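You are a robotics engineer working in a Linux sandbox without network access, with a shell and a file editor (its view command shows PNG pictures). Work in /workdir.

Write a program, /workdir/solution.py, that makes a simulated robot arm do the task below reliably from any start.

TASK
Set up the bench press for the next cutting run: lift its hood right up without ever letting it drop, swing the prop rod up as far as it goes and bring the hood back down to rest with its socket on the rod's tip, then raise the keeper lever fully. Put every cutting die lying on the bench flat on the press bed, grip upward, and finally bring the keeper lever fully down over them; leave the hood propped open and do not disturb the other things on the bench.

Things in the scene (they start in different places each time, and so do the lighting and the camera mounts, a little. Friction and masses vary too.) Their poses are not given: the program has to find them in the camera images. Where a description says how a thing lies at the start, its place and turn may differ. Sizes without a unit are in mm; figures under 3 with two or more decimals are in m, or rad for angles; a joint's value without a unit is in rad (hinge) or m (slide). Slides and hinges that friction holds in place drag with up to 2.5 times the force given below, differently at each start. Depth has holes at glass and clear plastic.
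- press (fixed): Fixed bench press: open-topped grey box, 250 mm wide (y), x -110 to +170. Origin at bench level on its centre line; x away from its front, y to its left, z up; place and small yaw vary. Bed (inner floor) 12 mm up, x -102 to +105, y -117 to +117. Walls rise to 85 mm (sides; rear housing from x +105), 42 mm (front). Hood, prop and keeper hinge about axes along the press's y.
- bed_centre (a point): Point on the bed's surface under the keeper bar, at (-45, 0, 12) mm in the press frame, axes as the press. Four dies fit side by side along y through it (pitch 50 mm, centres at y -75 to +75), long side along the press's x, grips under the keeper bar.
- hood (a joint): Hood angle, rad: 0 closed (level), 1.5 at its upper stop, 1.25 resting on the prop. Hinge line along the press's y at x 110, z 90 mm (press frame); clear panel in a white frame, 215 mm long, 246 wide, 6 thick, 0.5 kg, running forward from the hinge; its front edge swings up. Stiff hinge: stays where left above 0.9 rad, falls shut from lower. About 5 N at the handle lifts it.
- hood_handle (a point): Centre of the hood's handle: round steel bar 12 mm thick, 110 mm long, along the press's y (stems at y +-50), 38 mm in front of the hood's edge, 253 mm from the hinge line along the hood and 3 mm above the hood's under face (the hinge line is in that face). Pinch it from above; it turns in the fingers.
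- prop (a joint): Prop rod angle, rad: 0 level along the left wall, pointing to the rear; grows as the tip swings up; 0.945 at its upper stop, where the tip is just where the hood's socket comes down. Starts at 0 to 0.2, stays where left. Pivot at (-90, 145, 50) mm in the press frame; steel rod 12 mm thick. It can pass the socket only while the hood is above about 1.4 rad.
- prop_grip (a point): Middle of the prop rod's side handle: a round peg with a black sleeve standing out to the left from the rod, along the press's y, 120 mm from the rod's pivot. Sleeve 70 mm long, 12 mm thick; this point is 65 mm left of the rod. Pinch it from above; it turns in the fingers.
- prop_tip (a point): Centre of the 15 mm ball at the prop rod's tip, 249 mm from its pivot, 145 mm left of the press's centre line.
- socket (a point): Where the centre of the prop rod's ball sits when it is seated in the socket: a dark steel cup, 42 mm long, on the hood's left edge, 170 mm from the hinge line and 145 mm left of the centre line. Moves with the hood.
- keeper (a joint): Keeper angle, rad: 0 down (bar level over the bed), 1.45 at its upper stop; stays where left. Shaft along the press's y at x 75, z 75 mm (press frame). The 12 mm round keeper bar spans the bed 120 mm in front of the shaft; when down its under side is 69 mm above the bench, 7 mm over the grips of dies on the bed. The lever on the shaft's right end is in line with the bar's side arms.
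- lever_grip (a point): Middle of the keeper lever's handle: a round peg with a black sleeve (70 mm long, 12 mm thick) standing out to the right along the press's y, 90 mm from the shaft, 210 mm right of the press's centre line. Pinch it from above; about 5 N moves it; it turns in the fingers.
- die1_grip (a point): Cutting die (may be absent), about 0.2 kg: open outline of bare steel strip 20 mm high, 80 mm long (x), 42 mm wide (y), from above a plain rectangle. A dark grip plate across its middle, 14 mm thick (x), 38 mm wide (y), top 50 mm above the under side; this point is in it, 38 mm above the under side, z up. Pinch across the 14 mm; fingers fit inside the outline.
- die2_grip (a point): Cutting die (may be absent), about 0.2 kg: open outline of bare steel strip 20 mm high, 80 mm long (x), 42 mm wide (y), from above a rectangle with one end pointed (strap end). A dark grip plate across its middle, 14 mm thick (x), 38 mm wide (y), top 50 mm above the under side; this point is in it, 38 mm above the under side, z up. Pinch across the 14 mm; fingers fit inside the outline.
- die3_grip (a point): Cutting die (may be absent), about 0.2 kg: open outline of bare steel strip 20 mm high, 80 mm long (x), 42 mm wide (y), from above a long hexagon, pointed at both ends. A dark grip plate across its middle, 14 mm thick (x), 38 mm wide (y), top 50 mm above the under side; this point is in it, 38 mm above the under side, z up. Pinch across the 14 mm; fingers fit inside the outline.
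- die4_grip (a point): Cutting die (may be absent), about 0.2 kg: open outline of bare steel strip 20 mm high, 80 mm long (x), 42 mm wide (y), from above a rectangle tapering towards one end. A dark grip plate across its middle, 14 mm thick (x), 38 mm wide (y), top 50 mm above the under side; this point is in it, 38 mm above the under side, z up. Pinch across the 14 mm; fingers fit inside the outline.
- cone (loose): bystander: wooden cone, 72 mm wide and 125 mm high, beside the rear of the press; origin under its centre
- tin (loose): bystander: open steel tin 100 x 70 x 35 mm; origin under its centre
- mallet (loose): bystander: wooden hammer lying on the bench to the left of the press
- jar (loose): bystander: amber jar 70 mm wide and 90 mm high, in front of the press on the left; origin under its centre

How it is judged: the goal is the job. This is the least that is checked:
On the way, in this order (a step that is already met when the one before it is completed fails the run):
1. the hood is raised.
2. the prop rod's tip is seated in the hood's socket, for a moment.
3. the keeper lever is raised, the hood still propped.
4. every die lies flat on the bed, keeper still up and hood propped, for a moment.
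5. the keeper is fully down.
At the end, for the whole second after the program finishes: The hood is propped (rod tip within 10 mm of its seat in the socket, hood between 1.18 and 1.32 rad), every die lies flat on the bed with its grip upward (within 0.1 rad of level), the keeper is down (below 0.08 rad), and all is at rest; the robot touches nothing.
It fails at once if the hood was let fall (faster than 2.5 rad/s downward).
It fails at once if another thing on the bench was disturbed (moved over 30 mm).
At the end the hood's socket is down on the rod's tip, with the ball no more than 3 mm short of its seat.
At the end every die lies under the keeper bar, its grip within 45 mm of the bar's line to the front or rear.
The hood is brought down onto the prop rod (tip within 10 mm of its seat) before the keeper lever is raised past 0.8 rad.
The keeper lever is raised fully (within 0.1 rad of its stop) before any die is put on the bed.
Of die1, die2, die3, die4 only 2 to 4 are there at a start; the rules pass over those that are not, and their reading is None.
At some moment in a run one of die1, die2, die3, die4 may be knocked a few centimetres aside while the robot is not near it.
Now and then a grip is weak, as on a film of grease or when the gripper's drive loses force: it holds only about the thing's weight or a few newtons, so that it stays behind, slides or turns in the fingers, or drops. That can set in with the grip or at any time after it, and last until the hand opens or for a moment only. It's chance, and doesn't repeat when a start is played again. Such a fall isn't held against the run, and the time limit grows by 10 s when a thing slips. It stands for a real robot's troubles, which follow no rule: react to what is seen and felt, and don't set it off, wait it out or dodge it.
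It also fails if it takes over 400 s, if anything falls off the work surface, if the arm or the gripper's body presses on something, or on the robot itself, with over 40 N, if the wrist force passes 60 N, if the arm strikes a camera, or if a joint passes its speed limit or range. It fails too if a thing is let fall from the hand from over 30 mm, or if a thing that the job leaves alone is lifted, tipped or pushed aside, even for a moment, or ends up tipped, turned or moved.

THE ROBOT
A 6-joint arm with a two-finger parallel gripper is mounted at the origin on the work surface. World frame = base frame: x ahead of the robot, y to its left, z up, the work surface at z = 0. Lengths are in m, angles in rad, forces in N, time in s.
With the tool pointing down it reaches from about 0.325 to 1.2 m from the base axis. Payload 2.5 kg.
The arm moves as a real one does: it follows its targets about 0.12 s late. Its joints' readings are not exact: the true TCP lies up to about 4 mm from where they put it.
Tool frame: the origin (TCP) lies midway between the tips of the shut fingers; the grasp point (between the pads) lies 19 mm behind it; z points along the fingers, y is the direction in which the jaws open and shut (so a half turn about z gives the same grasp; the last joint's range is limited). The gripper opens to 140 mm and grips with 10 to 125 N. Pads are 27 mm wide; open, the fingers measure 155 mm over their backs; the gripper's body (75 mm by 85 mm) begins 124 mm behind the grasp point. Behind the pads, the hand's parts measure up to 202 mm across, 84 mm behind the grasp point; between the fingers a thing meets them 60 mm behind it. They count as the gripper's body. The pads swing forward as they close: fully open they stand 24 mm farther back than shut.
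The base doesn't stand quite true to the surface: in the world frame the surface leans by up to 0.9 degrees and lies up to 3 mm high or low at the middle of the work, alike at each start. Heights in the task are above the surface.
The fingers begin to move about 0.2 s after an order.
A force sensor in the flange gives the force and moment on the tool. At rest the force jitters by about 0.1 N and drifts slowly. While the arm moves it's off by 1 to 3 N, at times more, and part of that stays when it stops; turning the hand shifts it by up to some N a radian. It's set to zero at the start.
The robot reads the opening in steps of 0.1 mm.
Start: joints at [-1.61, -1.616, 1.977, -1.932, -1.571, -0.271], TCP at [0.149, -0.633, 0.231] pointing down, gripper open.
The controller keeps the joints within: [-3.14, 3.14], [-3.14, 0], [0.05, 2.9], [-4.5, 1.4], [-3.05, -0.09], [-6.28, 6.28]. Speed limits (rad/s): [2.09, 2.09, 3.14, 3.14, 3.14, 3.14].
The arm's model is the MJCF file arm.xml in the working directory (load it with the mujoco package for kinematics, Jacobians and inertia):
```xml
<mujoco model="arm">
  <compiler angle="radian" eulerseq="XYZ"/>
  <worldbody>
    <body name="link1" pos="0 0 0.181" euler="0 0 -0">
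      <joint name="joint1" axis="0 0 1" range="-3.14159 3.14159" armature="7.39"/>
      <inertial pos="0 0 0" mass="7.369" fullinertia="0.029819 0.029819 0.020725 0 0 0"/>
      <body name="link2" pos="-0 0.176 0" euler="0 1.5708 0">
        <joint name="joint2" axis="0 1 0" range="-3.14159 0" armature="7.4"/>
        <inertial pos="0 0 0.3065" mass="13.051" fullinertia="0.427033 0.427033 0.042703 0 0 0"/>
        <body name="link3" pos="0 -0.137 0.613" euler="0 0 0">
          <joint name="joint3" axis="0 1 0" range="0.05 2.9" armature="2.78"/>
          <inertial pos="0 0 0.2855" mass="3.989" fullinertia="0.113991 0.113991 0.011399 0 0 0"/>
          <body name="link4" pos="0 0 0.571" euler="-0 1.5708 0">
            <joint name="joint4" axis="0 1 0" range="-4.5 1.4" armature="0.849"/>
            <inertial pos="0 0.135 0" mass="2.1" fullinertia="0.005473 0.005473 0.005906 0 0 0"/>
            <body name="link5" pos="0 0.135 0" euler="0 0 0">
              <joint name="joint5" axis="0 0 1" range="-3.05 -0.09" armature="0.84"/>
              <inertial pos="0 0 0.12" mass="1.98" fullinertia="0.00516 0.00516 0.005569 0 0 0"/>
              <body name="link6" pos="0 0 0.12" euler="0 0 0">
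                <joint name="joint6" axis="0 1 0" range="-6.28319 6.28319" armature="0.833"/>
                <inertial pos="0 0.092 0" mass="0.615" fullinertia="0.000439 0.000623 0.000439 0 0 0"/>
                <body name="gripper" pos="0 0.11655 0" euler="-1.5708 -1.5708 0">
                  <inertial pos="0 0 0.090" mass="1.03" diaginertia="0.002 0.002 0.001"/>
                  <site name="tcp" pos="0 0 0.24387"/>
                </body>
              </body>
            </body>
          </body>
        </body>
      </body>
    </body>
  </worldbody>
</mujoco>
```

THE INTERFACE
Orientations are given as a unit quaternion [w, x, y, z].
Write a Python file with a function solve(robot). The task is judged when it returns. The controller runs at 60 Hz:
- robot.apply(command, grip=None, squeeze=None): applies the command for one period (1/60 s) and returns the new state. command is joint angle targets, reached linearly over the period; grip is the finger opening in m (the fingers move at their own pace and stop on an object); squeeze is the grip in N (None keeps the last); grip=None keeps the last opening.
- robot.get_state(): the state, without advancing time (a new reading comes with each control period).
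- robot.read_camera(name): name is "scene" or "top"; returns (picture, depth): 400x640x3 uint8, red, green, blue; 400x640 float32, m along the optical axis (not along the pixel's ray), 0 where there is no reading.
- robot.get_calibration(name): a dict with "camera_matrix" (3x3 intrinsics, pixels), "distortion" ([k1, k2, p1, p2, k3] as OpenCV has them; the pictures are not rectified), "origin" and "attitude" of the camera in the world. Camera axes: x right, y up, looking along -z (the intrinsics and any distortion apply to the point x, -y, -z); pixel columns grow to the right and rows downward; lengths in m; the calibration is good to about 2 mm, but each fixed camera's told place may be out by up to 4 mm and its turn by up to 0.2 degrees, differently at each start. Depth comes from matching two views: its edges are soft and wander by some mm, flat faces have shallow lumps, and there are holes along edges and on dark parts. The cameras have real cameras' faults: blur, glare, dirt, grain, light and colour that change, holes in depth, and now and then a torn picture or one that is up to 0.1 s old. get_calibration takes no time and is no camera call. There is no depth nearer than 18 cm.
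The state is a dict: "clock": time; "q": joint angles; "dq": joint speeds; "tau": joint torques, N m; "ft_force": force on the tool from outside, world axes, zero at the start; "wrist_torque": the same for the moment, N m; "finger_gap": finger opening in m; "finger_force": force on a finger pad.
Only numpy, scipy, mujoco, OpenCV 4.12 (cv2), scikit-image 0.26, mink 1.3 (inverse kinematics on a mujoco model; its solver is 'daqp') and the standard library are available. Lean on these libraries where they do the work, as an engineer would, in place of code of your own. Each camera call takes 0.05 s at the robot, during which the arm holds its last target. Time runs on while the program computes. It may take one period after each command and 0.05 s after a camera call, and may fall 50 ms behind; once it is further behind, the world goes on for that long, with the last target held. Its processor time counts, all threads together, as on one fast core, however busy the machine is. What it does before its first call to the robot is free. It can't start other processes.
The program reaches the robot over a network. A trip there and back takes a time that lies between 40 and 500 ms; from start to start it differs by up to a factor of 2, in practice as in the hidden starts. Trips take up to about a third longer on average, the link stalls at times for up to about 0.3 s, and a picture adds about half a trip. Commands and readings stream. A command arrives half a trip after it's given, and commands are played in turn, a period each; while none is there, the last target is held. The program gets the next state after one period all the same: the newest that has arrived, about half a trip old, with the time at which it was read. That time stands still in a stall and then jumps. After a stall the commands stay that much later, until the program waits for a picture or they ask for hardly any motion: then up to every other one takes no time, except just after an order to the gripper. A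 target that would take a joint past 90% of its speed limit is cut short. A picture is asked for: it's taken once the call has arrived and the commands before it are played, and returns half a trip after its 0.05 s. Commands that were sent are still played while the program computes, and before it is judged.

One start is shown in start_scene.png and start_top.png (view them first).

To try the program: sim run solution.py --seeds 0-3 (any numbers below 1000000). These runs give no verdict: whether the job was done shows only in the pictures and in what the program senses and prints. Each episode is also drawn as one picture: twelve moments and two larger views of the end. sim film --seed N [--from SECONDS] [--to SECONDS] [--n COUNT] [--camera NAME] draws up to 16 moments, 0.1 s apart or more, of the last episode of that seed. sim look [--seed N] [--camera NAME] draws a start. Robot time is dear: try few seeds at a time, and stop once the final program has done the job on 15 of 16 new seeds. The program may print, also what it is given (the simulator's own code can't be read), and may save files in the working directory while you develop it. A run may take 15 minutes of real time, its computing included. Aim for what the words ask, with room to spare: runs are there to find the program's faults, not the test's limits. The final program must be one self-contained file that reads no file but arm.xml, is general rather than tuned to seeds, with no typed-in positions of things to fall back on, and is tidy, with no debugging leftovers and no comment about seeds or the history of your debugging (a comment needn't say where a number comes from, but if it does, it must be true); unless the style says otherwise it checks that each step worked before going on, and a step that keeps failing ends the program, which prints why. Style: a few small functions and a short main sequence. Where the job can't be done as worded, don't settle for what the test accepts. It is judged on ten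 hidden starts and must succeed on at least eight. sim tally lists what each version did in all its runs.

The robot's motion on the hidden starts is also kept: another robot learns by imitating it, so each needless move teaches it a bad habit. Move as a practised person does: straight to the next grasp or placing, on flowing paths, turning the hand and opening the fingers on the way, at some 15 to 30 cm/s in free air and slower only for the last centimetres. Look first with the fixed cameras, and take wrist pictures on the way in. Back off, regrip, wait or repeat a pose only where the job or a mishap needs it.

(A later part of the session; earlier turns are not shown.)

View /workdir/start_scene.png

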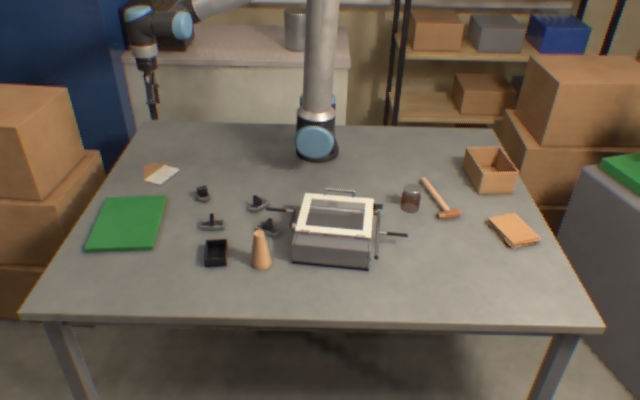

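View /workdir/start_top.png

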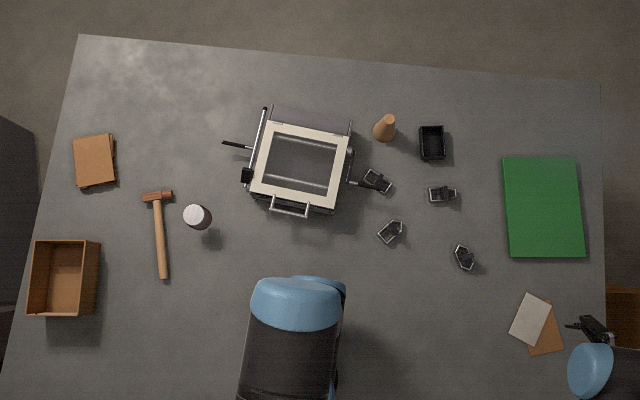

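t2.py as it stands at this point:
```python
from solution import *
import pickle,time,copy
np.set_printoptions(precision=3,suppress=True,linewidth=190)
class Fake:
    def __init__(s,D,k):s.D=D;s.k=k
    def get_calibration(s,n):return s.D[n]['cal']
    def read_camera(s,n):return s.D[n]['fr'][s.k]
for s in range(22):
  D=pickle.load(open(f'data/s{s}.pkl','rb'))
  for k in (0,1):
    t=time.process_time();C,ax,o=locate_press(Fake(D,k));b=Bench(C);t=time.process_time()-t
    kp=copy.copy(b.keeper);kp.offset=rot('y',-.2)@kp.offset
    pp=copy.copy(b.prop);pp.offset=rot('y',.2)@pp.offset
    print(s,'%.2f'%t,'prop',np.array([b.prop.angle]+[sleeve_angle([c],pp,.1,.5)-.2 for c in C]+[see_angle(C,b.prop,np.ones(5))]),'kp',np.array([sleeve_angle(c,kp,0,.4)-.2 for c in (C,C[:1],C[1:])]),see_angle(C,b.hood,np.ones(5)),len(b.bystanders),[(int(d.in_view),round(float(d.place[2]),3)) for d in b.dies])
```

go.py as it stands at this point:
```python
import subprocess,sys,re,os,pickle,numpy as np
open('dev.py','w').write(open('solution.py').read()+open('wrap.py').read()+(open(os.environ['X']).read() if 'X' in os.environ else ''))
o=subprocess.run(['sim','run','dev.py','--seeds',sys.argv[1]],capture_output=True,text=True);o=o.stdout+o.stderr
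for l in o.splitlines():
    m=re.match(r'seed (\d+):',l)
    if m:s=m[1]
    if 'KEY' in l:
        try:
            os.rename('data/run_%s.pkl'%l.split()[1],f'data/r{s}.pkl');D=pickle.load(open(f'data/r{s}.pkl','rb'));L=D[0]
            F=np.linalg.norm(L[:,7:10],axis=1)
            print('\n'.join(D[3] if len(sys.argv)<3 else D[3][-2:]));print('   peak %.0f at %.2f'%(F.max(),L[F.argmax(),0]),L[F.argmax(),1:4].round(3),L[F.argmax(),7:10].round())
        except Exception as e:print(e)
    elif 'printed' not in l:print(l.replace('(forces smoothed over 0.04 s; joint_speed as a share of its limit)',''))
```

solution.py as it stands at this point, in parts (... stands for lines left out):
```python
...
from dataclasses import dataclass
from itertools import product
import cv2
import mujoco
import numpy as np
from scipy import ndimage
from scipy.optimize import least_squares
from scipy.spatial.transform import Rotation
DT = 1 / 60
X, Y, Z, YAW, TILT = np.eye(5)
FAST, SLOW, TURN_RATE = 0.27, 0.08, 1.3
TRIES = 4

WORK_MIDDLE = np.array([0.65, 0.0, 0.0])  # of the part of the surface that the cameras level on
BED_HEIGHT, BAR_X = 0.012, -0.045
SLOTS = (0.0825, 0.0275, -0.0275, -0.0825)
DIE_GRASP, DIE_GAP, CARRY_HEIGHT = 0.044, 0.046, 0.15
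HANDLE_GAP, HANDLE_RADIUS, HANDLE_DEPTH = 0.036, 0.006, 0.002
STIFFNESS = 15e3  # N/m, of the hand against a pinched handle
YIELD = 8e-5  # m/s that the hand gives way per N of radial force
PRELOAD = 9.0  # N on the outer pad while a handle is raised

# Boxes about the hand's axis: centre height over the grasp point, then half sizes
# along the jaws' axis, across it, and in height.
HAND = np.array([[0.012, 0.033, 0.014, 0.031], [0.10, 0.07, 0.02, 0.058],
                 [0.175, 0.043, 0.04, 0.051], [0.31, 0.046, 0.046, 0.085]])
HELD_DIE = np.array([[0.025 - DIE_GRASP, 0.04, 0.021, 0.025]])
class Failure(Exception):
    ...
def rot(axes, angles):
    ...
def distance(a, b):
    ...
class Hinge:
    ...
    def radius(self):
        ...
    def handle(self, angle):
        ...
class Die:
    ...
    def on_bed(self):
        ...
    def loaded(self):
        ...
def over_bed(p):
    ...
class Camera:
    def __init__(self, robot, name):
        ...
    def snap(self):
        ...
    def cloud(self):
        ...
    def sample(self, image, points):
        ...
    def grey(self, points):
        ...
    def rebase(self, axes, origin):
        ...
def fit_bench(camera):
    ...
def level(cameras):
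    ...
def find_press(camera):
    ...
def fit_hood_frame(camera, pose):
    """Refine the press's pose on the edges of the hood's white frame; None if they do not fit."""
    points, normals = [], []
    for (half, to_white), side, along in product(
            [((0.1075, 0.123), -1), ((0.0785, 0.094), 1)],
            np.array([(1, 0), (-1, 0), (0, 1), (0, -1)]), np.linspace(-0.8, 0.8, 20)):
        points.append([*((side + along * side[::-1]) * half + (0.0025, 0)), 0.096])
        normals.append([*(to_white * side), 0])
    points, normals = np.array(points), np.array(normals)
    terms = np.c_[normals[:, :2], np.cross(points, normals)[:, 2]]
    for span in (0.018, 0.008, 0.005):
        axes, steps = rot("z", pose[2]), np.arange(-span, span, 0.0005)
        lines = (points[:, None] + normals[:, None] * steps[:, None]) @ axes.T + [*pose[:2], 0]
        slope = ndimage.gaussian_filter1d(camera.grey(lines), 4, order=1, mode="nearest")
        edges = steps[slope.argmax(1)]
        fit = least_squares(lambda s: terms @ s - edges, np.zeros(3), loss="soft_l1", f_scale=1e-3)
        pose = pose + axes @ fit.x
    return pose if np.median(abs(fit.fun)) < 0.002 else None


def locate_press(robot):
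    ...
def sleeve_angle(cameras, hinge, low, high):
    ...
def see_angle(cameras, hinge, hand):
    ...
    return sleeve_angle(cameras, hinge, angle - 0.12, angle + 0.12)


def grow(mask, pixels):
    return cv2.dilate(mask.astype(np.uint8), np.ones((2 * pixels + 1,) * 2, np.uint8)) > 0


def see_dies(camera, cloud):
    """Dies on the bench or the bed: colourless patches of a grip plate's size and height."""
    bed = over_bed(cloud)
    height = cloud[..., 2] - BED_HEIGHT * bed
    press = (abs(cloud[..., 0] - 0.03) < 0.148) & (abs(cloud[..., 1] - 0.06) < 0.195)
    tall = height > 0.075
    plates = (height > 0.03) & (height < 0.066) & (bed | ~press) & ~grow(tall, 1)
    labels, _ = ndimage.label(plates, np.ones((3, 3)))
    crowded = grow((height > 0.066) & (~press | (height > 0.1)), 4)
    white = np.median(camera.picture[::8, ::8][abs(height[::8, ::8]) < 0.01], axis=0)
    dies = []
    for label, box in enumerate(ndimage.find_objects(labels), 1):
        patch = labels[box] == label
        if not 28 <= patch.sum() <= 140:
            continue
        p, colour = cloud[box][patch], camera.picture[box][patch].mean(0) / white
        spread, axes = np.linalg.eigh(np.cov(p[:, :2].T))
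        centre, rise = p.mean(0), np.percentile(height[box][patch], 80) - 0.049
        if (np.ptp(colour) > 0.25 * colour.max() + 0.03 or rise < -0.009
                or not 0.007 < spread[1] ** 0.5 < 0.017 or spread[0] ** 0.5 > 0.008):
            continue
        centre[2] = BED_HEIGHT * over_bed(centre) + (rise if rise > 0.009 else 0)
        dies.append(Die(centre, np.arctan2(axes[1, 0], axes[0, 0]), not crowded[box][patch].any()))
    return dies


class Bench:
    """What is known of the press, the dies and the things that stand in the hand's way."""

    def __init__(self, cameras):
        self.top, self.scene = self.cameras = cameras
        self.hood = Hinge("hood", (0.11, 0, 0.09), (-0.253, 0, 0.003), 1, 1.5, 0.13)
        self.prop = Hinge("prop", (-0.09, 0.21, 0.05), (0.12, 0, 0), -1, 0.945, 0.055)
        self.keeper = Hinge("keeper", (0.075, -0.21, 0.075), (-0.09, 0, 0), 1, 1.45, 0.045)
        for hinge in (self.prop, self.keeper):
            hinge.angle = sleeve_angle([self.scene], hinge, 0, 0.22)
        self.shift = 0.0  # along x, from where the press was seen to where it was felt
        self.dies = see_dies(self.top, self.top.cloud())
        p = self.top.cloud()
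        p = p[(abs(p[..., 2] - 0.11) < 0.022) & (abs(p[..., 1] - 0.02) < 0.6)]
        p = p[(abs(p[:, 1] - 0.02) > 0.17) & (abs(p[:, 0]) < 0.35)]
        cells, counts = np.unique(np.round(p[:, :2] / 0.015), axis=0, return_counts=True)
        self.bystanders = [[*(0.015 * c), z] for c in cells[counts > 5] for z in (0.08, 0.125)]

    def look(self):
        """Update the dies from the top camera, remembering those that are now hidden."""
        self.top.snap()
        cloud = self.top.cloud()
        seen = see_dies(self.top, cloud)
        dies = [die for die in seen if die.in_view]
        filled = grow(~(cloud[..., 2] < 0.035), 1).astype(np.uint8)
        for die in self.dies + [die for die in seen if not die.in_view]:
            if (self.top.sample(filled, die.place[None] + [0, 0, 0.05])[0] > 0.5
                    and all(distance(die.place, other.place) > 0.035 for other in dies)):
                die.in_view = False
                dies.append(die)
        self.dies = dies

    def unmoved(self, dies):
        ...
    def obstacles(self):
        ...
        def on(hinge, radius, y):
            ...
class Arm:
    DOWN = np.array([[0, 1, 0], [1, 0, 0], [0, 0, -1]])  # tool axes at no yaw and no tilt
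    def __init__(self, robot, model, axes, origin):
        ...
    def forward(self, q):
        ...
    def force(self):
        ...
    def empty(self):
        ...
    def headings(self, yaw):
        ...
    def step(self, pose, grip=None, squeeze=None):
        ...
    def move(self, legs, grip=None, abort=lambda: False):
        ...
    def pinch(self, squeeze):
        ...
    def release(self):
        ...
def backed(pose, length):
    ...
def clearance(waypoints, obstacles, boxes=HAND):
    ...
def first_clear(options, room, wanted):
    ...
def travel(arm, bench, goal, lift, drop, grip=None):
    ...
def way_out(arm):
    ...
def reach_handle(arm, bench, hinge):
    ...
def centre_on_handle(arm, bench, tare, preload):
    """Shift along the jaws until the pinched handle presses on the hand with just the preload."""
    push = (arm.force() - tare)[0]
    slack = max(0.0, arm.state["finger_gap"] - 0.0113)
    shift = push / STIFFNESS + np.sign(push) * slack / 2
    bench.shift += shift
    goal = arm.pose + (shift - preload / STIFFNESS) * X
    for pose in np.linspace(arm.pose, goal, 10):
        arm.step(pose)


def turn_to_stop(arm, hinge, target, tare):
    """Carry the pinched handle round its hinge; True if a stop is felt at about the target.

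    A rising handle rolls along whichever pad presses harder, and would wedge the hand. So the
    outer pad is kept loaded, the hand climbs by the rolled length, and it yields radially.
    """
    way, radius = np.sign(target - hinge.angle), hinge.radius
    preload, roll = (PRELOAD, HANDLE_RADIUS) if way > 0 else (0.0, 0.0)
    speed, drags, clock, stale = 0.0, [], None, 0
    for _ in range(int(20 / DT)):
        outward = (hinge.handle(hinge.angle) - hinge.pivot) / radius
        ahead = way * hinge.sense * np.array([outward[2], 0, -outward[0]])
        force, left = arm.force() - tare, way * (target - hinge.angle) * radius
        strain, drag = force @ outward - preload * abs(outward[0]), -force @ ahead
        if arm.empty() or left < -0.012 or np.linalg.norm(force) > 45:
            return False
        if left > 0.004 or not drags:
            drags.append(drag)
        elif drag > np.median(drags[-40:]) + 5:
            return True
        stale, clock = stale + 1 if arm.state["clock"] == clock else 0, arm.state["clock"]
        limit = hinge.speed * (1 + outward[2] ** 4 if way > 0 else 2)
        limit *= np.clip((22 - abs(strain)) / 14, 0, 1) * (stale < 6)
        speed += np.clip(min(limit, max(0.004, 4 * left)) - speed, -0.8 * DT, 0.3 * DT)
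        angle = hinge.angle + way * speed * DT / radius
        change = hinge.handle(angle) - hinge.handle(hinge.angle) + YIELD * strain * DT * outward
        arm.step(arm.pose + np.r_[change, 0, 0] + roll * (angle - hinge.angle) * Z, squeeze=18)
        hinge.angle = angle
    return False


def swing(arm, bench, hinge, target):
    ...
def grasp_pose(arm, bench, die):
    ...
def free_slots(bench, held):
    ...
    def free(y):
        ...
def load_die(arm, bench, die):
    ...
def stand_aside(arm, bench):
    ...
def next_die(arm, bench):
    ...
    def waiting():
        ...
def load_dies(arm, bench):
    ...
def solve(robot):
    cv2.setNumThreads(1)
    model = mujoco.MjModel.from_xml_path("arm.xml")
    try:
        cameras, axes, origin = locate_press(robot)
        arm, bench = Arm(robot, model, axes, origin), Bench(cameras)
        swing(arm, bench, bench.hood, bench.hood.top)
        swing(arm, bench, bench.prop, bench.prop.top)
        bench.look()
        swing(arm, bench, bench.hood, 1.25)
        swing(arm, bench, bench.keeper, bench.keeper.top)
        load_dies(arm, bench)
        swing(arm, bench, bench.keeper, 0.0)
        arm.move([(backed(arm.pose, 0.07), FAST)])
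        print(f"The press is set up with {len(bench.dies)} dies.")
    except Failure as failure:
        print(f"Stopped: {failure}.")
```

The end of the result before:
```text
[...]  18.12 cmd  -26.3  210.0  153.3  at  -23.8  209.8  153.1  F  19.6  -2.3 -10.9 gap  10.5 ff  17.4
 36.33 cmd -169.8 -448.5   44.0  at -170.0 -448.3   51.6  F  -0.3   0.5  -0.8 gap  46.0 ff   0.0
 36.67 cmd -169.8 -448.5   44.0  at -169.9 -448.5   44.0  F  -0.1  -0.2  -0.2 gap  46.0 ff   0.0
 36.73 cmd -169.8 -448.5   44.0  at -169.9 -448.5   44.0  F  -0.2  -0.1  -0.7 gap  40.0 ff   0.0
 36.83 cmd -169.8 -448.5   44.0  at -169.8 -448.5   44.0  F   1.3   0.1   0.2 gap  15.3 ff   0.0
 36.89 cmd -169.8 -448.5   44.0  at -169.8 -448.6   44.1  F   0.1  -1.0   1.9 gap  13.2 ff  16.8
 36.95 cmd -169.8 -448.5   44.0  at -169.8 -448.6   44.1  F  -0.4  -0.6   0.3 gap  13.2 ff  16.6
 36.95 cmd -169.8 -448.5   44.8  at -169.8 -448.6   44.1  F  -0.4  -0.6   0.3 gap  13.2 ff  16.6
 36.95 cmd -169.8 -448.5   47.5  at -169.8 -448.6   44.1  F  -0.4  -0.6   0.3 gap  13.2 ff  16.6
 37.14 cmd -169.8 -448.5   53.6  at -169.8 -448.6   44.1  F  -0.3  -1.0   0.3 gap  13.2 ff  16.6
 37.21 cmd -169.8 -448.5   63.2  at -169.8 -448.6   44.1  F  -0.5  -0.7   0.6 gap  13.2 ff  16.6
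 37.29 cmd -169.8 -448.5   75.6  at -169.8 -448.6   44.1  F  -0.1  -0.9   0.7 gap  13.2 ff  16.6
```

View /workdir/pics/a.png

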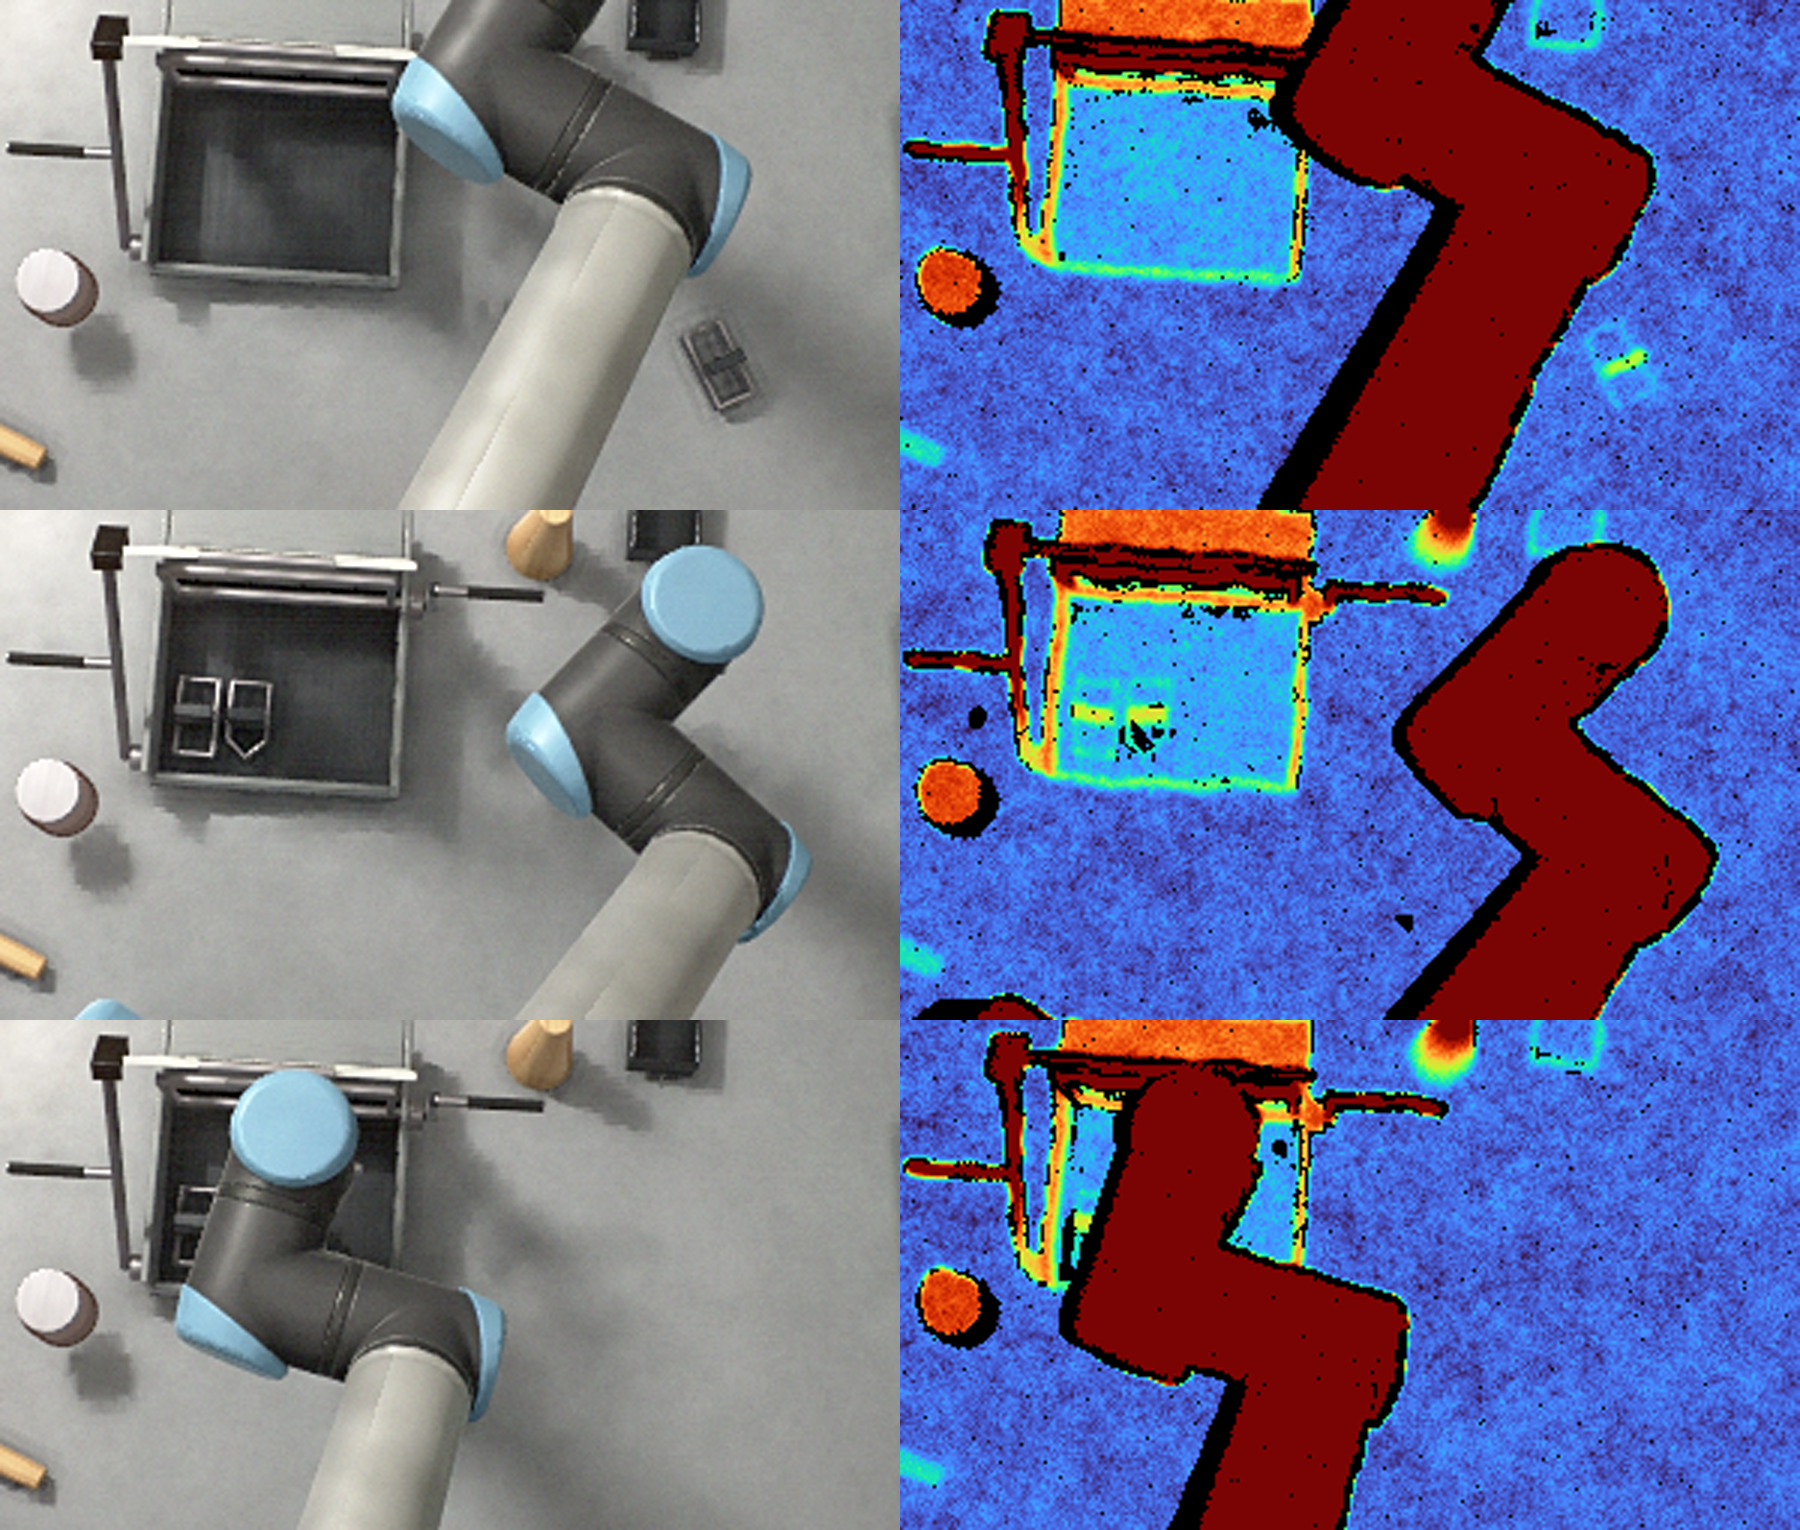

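```bash
cd /workdir; cat > ed.py <<'E'
def edit(*pairs):
    s=open('solution.py').read()
    for a,b in zip(pairs[::2],pairs[1::2]):
        assert s.count(a)==1,(s.count(a),a)
        s=s.replace(a,b)
    open('solution.py','w').write(s)
E
python - <<'E'
from ed import edit
edit("+ (0.0025, 0)), 0.096])","+ (0.0037, 0)), 0.095])",
"STIFFNESS = 15e3  # N/m, of the hand against","STIFFNESS = 28e3  # N/m, of the fingers against",
"PRELOAD = 9.0","PRELOAD = 4.0",
"""    shift = push / STIFFNESS + np.sign(push) * slack / 2
""","""    deflection = arm.forward(arm.state["q"])[0][0] - arm.pose[0]
    shift = deflection + push / STIFFNESS + np.sign(push) * slack / 2
""",
"    for _ in range(int(20 / DT)):","    for time in np.arange(0, 20, DT):",
"""        if arm.empty() or left < -0.012 or np.linalg.norm(force) > 45:
""","""        if time < READING_LAG:
            strain = drag = 0.0
        if arm.empty() or left < -0.012 or np.hypot(strain, drag) > 45:
""",
"TRIES = 4\n","TRIES = 4\nREADING_LAG = 0.4  # s from a command until its effect is read\n",
"np.clip((22 - abs(strain)) / 14, 0, 1)","np.clip((24 - abs(strain * outward[0])) / 18, 0, 1)",
"max(0.004, 4 * left)","max(0.004, 4 * left + 0.005)",
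"1.45, 0.045)","1.45, 0.04)",
"def see_dies(camera, cloud):","def see_dies(camera, cloud, base):",
"""    tall = height > 0.075
    plates = (height > 0.03) & (height < 0.066) & (bed | ~press) & ~grow(tall, 1)
""","""    plates = (height > 0.03) & (height < 0.066) & ~grow(height > 0.075, 1)
    plates &= (~press | bed & (cloud[..., 0] < 0.06)) & (distance(cloud, base) > 0.28)
""",
"""    crowded = grow((height > 0.066) & (~press | (height > 0.1)), 4)
""","""    crowded, masked = grow((height > 0.066) & ~press, 4), grow(height > 0.1, 5)
""",
"        if not 28 <= patch.sum() <= 140:","        if not 28 <= patch.sum() <= 140 or masked[box][patch].any():",
"def __init__(self, cameras):\n        self.top, self.scene = self.cameras = cameras\n","def __init__(self, cameras, base):\n        self.top, self.scene = self.cameras = cameras\n        self.base = base\n",
"see_dies(self.top, self.top.cloud())","see_dies(self.top, self.top.cloud(), base)",
"        seen = see_dies(self.top, cloud)\n","        seen = [die for die in see_dies(self.top, cloud, self.base)\n                if self.keeper.angle > 1 or not die.on_bed]\n",
"Bench(cameras)","Bench(cameras, -origin @ axes)")
E
sed -i 's/Bench(C)/Bench(C,-o@ax)/' t2.py; python t2.py | awk 'NR%2'; python go.py 0-3
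```

```text
0 0.13 prop [0.144 0.296 0.144 0.148] kp [0.076 0.072 0.08 ] 0.0 40 [(1, 0.0), (0, 0.0), (1, 0.0), (1, 0.0)]
1 0.10 prop [0.052 0.08  0.052 0.056] kp [0.032 0.048 0.024] 0.0 34 [(1, 0.0), (1, 0.0), (1, 0.0), (1, 0.0)]
2 0.09 prop [0.116 0.08  0.116 0.112] kp [0.044 0.072 0.04 ] 0.0 24 [(1, 0.0), (1, 0.0), (1, 0.0), (1, 0.0)]
3 0.10 prop [0.02  0.004 0.02  0.016] kp [0.036 0.02  0.044] 0.0 52 [(1, 0.0), (1, 0.0), (1, 0.0)]
4 0.09 prop [0.1   0.16  0.1   0.104] kp [0.02  0.048 0.008] 0.0 50 [(1, 0.0), (1, 0.0), (1, 0.0)]
5 0.10 prop [0.    0.048 0.004 0.004] kp [ 0.008 -0.024  0.012] 0.0 40 [(1, 0.0), (1, 0.0)]
6 0.09 prop [0.184 0.224 0.184 0.186] kp [0.044 0.08  0.032] 0.0 50 [(1, 0.0), (1, 0.0)]
7 0.09 prop [0.06  0.036 0.06  0.056] kp [0.064 0.032 0.068] 0.0 42 [(1, 0.0), (1, 0.0), (1, 0.0), (1, 0.0)]
8 0.09 prop [0.172 0.296 0.172 0.172] kp [0.028 0.028 0.028] 0.0 54 [(1, 0.0), (1, 0.0), (1, 0.0)]
9 0.09 prop [0.14  0.144 0.14  0.14 ] kp [0.076 0.096 0.056] 0.0 34 [(1, 0.0), (1, 0.0), (1, 0.0), (1, 0.0)]
10 0.09 prop [0.092 0.148 0.092 0.092] kp [0.012 0.02  0.008] 0.0 30 [(1, 0.0), (1, 0.0), (1, 0.0), (1, 0.0)]
11 0.09 prop [0.    0.064 0.008 0.012] kp [0.076 0.072 0.076] 0.0 44 [(1, 0.0), (1, 0.0), (1, 0.0), (1, 0.0), (0, 0.0)]
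12 0.09 prop [0.072 0.084 0.072 0.072] kp [0.016 0.012 0.016] 0.0 40 [(1, 0.0), (1, 0.0), (1, 0.0), (1, 0.0)]
13 0.09 prop [0.    0.02  0.008 0.   ] kp [0.064 0.064 0.064] 0.0 52 [(1, 0.0), (1, 0.0), (1, 0.0)]
14 0.09 prop [0.132 0.096 0.132 0.128] kp [0.044 0.024 0.052] 0.0 60 [(1, 0.0), (1, 0.0), (1, 0.0), (1, 0.0)]
15 0.09 prop [0.116 0.104 0.116 0.116] kp [ 0.008 -0.004  0.012] 0.0 42 [(1, 0.0), (1, 0.0), (1, 0.0), (1, 0.0)]
16 0.10 prop [0.116 0.296 0.116 0.116] kp [-0.004 -0.008 -0.004] 0.0 38 [(1, 0.0), (1, 0.0), (1, 0.0), (1, 0.0)]
17 0.10 prop [0.02  0.076 0.02  0.028] kp [0.024 0.044 0.02 ] 0.0 40 [(1, 0.0), (1, 0.0)]
18 0.10 prop [0.18  0.228 0.18  0.182] kp [0.036 0.032 0.04 ] 0.0 28 [(1, 0.0), (1, 0.0), (1, 0.0), (1, 0.0)]
19 0.10 prop [0.044 0.06  0.044 0.048] kp [0.048 0.032 0.056] 0.0 44 [(1, 0.0), (1, 0.0), (1, 0.0)]
20 0.10 prop [0.076 0.124 0.076 0.08 ] kp [-0.004  0.008 -0.004] 0.0 38 [(1, 0.0), (1, 0.0)]
21 0.10 prop [0.128 0.092 0.128 0.128] kp [0.076 0.068 0.076] 0.0 32 [(1, 0.0), (1, 0.0), (1, 0.0), (1, 0.0)]
seed 0: stopped at 132.92 s: the program stopped with an error, or used up its computing time (132.92 s, 0.07 s of it while the program computed)
  peaks : {'wrist_N': 49.28, 'joint_speed': 0.44}
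    Traceback (most recent call last):
      File "/workdir/dev.py", line 652, in solve
        _pk.dump((np.array(_LOG),_PICS,{n:{k:v for k,v in vars(_G[n]).items() if k not in('robot','rays')} for n in('top','scene')},_EV),open('data/run_%s.pkl'%key,'wb'))
        ~~~~~~~~^^^^^^^^^^^^^^^^^^^^^^^^^^^^^^^^^^^^^^^^^^^^^^^^^^^^^^^^^^^^^^^^^^^^^^^^^^^^^^^^^^^^^^^^^^^^^^^^^^^^^^^^^^^^^^^^^^^^^^^^^^^^^^^^^^^^^^^^^^^^^^^^^^^^^^^^^^
    OSError: [Errno 27] File too large
pickle data was truncated
    A die is not where it should be; looking for it.
    A die is not where it should be; looking for it.
    A die is not where it should be; looking for it.
    A die is not where it should be; looking for it.
    A die is not where it should be; looking for it.
    A die is not where it should be; looking for it.
    A die is not where it should be; looking for it.
    A die is not where it should be; looking for it.
    Stopped: not every die could be put on the bed.
seed 1: ran (126.68 s, 0.24 s of it while the program computed)
  peaks : {'wrist_N': 35.76, 'joint_speed': 0.41}
  5.27 shift 4.4
  9.12 turn hood 0.000->1.509 True T 3.9 Fr [-19   0   0   6  11  16  17  10   6   1   1   0] max 21 pinch 22
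 13.03 shift 3.8
 15.61 turn prop 0.052->0.954 True T 2.6 Fr [-4  4  2  0 -2 -2 -4 -4] max 15 pinch 14
 15.74 look 2 (-25 -369 0 19) (-127 -459 0 14) (-166 -212 0 44) (-286 -302 0 1)
 21.33 turn hood 1.500->1.238 True T 2.0 Fr [1 0 1 0 3 2 0] max 8 pinch 4
 25.03 shift 4.9
 28.82 turn keeper 0.028->1.479 True T 3.8 Fr [-10  -2  -5  -3  -1   3   5   7   6   2  -1   2] max 16 pinch 22
 28.96 look 3 (-126 -459 0 14) (-25 -369 0 19 hid) (-166 -212 0 44 hid) (-286 -302 0 1 hid)
 31.93 look 4 (-27 -367 0 15) (-166 -210 0 44) (-285 -301 0 5) (-126 -459 0 14 hid)
 33.62 die [-0.127 -0.459  0.   ] -> [-0.119 -0.411  0.127 -2.908  0.   ] False Fmax 21 Fend [1.4 1.3 0.8]
 36.18 look 5 (-25 -367 0 20) (-129 -460 0 17) (-167 -211 0 44) (-284 -302 0 4)
 38.92 look 6 (-27 -367 0 12) (-130 -459 0 15) (-167 -211 0 44 hid) (-284 -302 0 4 hid)
 40.89 die [-0.168 -0.212  0.   ] -> [-0.145 -0.158  0.142 -2.504  0.   ] False Fmax 6 Fend [ 2.3  4.1 -0.2]
 42.52 look 7 (-33 -356 0 13) (-128 -459 0 17) (-168 -212 0 42) (-285 -302 0 8)
 45.36 look 8 (-129 -461 0 18) (-168 -212 0 42 hid) (-285 -302 0 8 hid)
 48.82 die [-0.168 -0.212  0.   ] -> [-0.045  0.083  0.056 -3.142  0.   ] True Fmax 11 Fend [-0.   0.  -2.4]
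 48.82 look 9 (-57 -305 0 19) (-130 -460 0 17) (-285 -301 0 4) (-45 82 12 0 hid)
 52.29 look 10 (-56 -307 0 20) (-50 75 12 1) (-130 -462 0 19) (-285 -301 0 4 hid)
 56.12 die [-0.285 -0.302  0.   ] -> [-0.045  0.028  0.056 -3.142  0.   ] True Fmax 21 Fend [ 0.4  0.4 -2.9]
 56.12 look 11 (-56 -309 0 19) (-130 -460 0 19) (-50 75 12 1 hid) (-45 27 12 0 hid)
 59.09 look 12 (-49 24 12 -2) (-50 77 12 1) (-56 -309 0 19 hid) (-130 -460 0 19 hid)
 62.49 die [-0.056 -0.31   0.   ] -> [-0.045 -0.028  0.056 -3.142  0.   ] True Fmax 21 Fend [-0.3 -0.2 -2.9]
 62.49 look 13 (-128 -461 0 18) (-49 24 12 -2 hid) (-50 77 12 1 hid) (-45 -27 12 0 hid)
 65.95 look 14 (-47 -27 12 0) (-51 25 12 6) (-51 75 12 -2) (-128 -461 0 18 hid)
 69.66 die [-0.129 -0.461  0.   ] -> [-0.045 -0.083  0.056 -3.142  0.   ] True Fmax 5 Fend [-0.6 -0.  -1.8]
 69.66 look 15 (-52 76 12 2) (-47 -27 12 0 hid) (-51 25 12 6 hid) (-45 -82 12 0 hid) (-425 710 12 1 hid)
 74.97 look 17 (-48 -86 12 1) (-47 -27 12 5) (-52 25 12 0) (-49 74 12 1) (-425 710 12 1 hid)
 75.78 die [-0.425  0.71   0.012] -> [-0.425  0.71   0.056 -3.11   0.   ] False Fmax 4 Fend [0.4 0.4 0.4]
 79.33 look 18 (-48 -85 12 -1) (-48 -26 12 9) (-52 25 12 0 hid) (-49 74 12 1 hid) (-425 710 12 1 hid)
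 83.97 look 20 (-50 -84 12 -1) (-47 -27 12 10) (-49 26 12 1) (-50 75 12 2) (-425 710 12 1 hid)
 84.82 die [-0.425  0.71   0.012] -> [-0.425  0.71   0.056 -3.11   0.   ] False Fmax 4 Fend [-0.4  0.2  0.6]
 88.36 look 21 (-48 -85 12 0) (-48 -27 12 6) (-49 26 12 1 hid) (-50 75 12 2 hid) (-425 710 12 1 hid)
 92.98 look 23 (-49 -83 12 -7) (-46 -29 12 6) (-48 25 12 3) (-50 74 12 4) (-425 710 12 1 hid)
 93.80 die [-0.425  0.71   0.012] -> [-0.425  0.71   0.056 -3.11   0.   ] False Fmax 5 Fend [0.2 0.4 0.7]
 97.37 look 24 (-49 -86 12 4) (-47 -28 12 3) (-48 25 12 3 hid) (-50 74 12 4 hid) (-425 710 12 1 hid)
102.04 look 26 (-50 -84 12 -2) (-47 -28 12 7) (-50 26 12 3) (-50 77 12 3) (-425 710 12 1 hid)
102.80 die [-0.425  0.71   0.012] -> [-0.425  0.71   0.056 -3.11   0.   ] False Fmax 4 Fend [ 0.7 -0.4  0.7]
106.37 look 27 (-49 -84 12 0) (-45 -28 12 6) (-50 26 12 3 hid) (-50 77 12 3 hid) (-425 710 12 1 hid)
111.02 look 29 (-50 -84 12 0) (-47 -27 12 10) (-49 26 12 -5) (-51 76 12 2) (-425 710 12 1 hid)
111.79 die [-0.425  0.71   0.012] -> [-0.425  0.71   0.056 -3.11   0.   ] False Fmax 4 Fend [ 0.2 -1.   0.2]
115.37 look 30 (-49 -86 12 1) (-46 -29 12 8) (-49 26 12 -5 hid) (-51 76 12 2 hid) (-425 710 12 1 hid)
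120.03 look 32 (-48 -85 12 -1) (-47 -28 12 9) (-49 23 12 2) (-51 74 12 4) (-425 710 12 1 hid)
120.88 die [-0.425  0.71   0.012] -> [-0.425  0.71   0.056 -3.11   0.   ] False Fmax 4 Fend [-0.4  0.1  0.7]
124.41 look 33 (-48 -84 12 -2) (-48 -29 12 11) (-49 23 12 2 hid) (-51 74 12 4 hid) (-425 710 12 1 hid)
124.41 END [1.25, 0.936, 1.448]
   peak 30 at 9.53 [0.101 0.    0.365] [-26.  11.   9.]
    A die is not where it should be; looking for it.
    A die is not where it should be; looking for it.
    A die is not where it should be; looking for it.
    A die is not where it should be; looking for it.
    A die is not where it should be; looking for it.
    A die is not where it should be; looking for it.
    A die is not where it should be; looking for it.
    A die is not where it should be; looking for it.
    Stopped: not every die could be put on the bed.
seed 2: ran (77.18 s, 0.23 s of it while the program computed)
  peaks : {'wrist_N': 39.72, 'joint_speed': 0.39}
  5.62 shift -4.3
  9.57 turn hood 0.000->1.509 True T 4.0 Fr [21 10 -6 -4 -3  0  7  8  2 -3 -4 -3] max 34 pinch 27
 14.10 shift -4.9
 16.53 turn prop 0.112->0.955 True T 2.5 Fr [-3  3  0 -1  0 -1 -3 -2] max 10 pinch 13
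 16.71 look 2 (92 -497 0 -25) (41 -320 0 -19) (-36 -426 0 9) (-45 -578 0 19)
 21.94 turn hood 1.500->1.241 True T 1.8 Fr [1 0 0 2 2 1] max 10 pinch 4
 25.60 shift -2.8
 29.60 turn keeper 0.044->1.479 True T 4.0 Fr [-19  -2  -7  -7  -5  -4   0   5   9   5   1  -2   5] max 21 pinch 22
 29.77 look 3 (92 -499 0 -18) (-45 -578 0 22) (41 -320 0 -19 hid) (-36 -426 0 9 hid)
 32.63 look 4 (41 -321 0 -14) (-35 -425 0 8) (92 -499 0 -18 hid) (-45 -578 0 22 hid)
 37.32 die [ 0.093 -0.5    0.   ] -> [-0.045  0.083  0.056 -3.142  0.   ] True Fmax 25 Fend [-0.2 -0.7 -1.9]
 37.32 look 5 (42 -320 0 -16) (-36 -428 0 7) (-45 -577 0 28) (-45 82 12 0 hid)
 40.89 look 6 (-42 79 12 8) (-47 -577 0 22) (42 -320 0 -16 hid) (-36 -428 0 7 hid)
 42.58 die [ 0.043 -0.32   0.   ] -> [ 0.01  -0.284  0.13  -3.378  0.   ] False Fmax 5 Fend [-0.8 -0.6  0.2]
 44.74 look 7 (43 -322 0 -11) (-37 -426 0 1) (-45 -580 0 18) (-42 79 12 8 hid)
 48.16 look 8 (-42 80 12 6) (-46 -579 0 22) (43 -322 0 -11 hid) (-37 -426 0 1 hid)
 51.90 die [ 0.044 -0.323  0.   ] -> [-0.045  0.028  0.056 -3.142  0.   ] True Fmax 15 Fend [-0.3  0.3 -1.3]
 51.90 look 9 (-37 -425 0 10) (-44 -580 0 24) (-42 80 12 6 hid) (-45 27 12 0 hid)
 55.29 look 10 (-43 80 12 8) (-41 27 12 0) (-48 -578 0 20) (-37 -425 0 10 hid)
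 58.97 die [-0.038 -0.426  0.   ] -> [-0.045 -0.028  0.056 -3.142  0.   ] True Fmax 10 Fend [-0.1 -0.5 -2.8]
 58.97 look 11 (-45 -580 0 22) (-43 80 12 8 hid) (-41 27 12 0 hid) (-45 -27 12 0 hid)
 62.74 look 12 (-42 82 12 4) (-40 -30 12 -6) (-62 43 12 -8) (-45 -580 0 22 hid)
 66.79 die [-0.046 -0.581  0.   ] -> [-0.045 -0.083  0.056 -3.142  0.   ] True Fmax 20 Fend [-5.2 -3.6 18.7]
 66.79 look 13 (-42 82 12 4 hid) (-40 -30 12 -6 hid) (-62 43 12 -8 hid) (-45 -82 12 0 hid)
 69.41 look 14 (-40 -80 12 0) (-41 -31 12 -3) (-42 82 12 4 hid) (-62 43 12 -8 hid)
 74.12 turn keeper 1.450->-0.073 True T 3.8 Fr [ 1 -1  6  1  2 -1  0  2  3  3  3  3] max 17 pinch 2
 74.99 look 15 (-40 -80 12 0 hid) (-41 -31 12 -3 hid) (-42 82 12 4 hid) (-62 43 12 -8 hid)
 74.99 END [1.25, 0.944, 0.0]
   peak 42 at 74.53 [-0.018 -0.21   0.087] [-19.   1.  37.]
    A die is not where it should be; looking for it.
    The press is set up with 4 dies.
seed 3: ran (60.92 s, 0.2 s of it while the program computed)
  peaks : {'wrist_N': 39.27, 'joint_speed': 0.37}
  5.38 shift -1.5
  9.22 turn hood 0.000->1.508 True T 3.9 Fr [15 -6 -6 -3  3  8 14  9  2  0 -1 -1] max 21 pinch 24
 13.72 shift -2.1
 16.91 turn prop 0.020->0.966 True T 3.2 Fr [-4  3  2  1  2  3  3 -2  1  0] max 14 pinch 12
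 17.05 look 2 (9 -398 0 -27) (-158 -306 0 -9) (-169 -447 0 26)
 22.38 turn hood 1.500->1.240 True T 1.9 Fr [ 0 -1  0  0  1  0] max 8 pinch 9
 26.08 shift -0.3
 30.01 turn keeper 0.044->1.491 True T 4.0 Fr [-15   0  -2  -1   4  11  17  19  12   6   3   4] max 21 pinch 23
 30.17 look 3 (-173 -446 0 35) (9 -398 0 -27 hid) (-158 -306 0 -9 hid)
 33.08 look 4 (7 -398 0 -32) (-155 -307 0 -13) (-173 -446 0 35 hid)
 37.32 die [-0.173 -0.447  0.   ] -> [-0.045  0.083  0.056 -3.142  0.   ] True Fmax 26 Fend [ 1.1  0.2 -0.3]
 37.32 look 5 (-11 -328 0 -20) (-156 -307 0 -15) (-45 82 12 0 hid)
 40.75 look 6 (-8 -329 0 -15) (-44 76 12 1) (-156 -307 0 -15 hid)
 44.25 die [-0.157 -0.307  0.   ] -> [-0.045  0.028  0.056 -3.142  0.   ] True Fmax 7 Fend [-0.4 -0.2 -3. ]
 44.25 look 7 (-9 -329 0 -17) (-44 76 12 1 hid) (-45 27 12 0 hid)
 47.32 look 8 (-45 76 12 -4) (-42 29 12 6) (-9 -329 0 -17 hid)
 50.66 die [-0.01 -0.33  0.  ] -> [-0.045 -0.028  0.056 -3.142  0.   ] True Fmax 9 Fend [ 0.4 -0.1 -3.8]
 50.66 look 9 (-45 76 12 -4 hid) (-42 29 12 6 hid) (-45 -27 12 0 hid)
 53.25 look 10 (-45 74 12 -9) (-43 29 12 8) (-43 -31 12 0)
 57.80 turn keeper 1.450->-0.064 True T 3.6 Fr [ 0 -2  3 -1  0 -1 -1  1  1  1  1] max 10 pinch 2
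 58.67 look 11 (-45 74 12 -9 hid) (-43 29 12 8 hid) (-43 -31 12 0 hid)
 58.67 END [1.24, 0.942, 0.0]
   peak 33 at 58.21 [-0.015 -0.21   0.085] [-14.   4.  29.]
    The press is set up with 3 dies.
seed 0 drawn, picture: /workdir/pics/film_29_0.png
seed 1 drawn, picture: /workdir/pics/film_29_1.png
seed 2 drawn, picture: /workdir/pics/film_29_2.png
seed 3 drawn, picture: /workdir/pics/film_29_3.png
4 run
```

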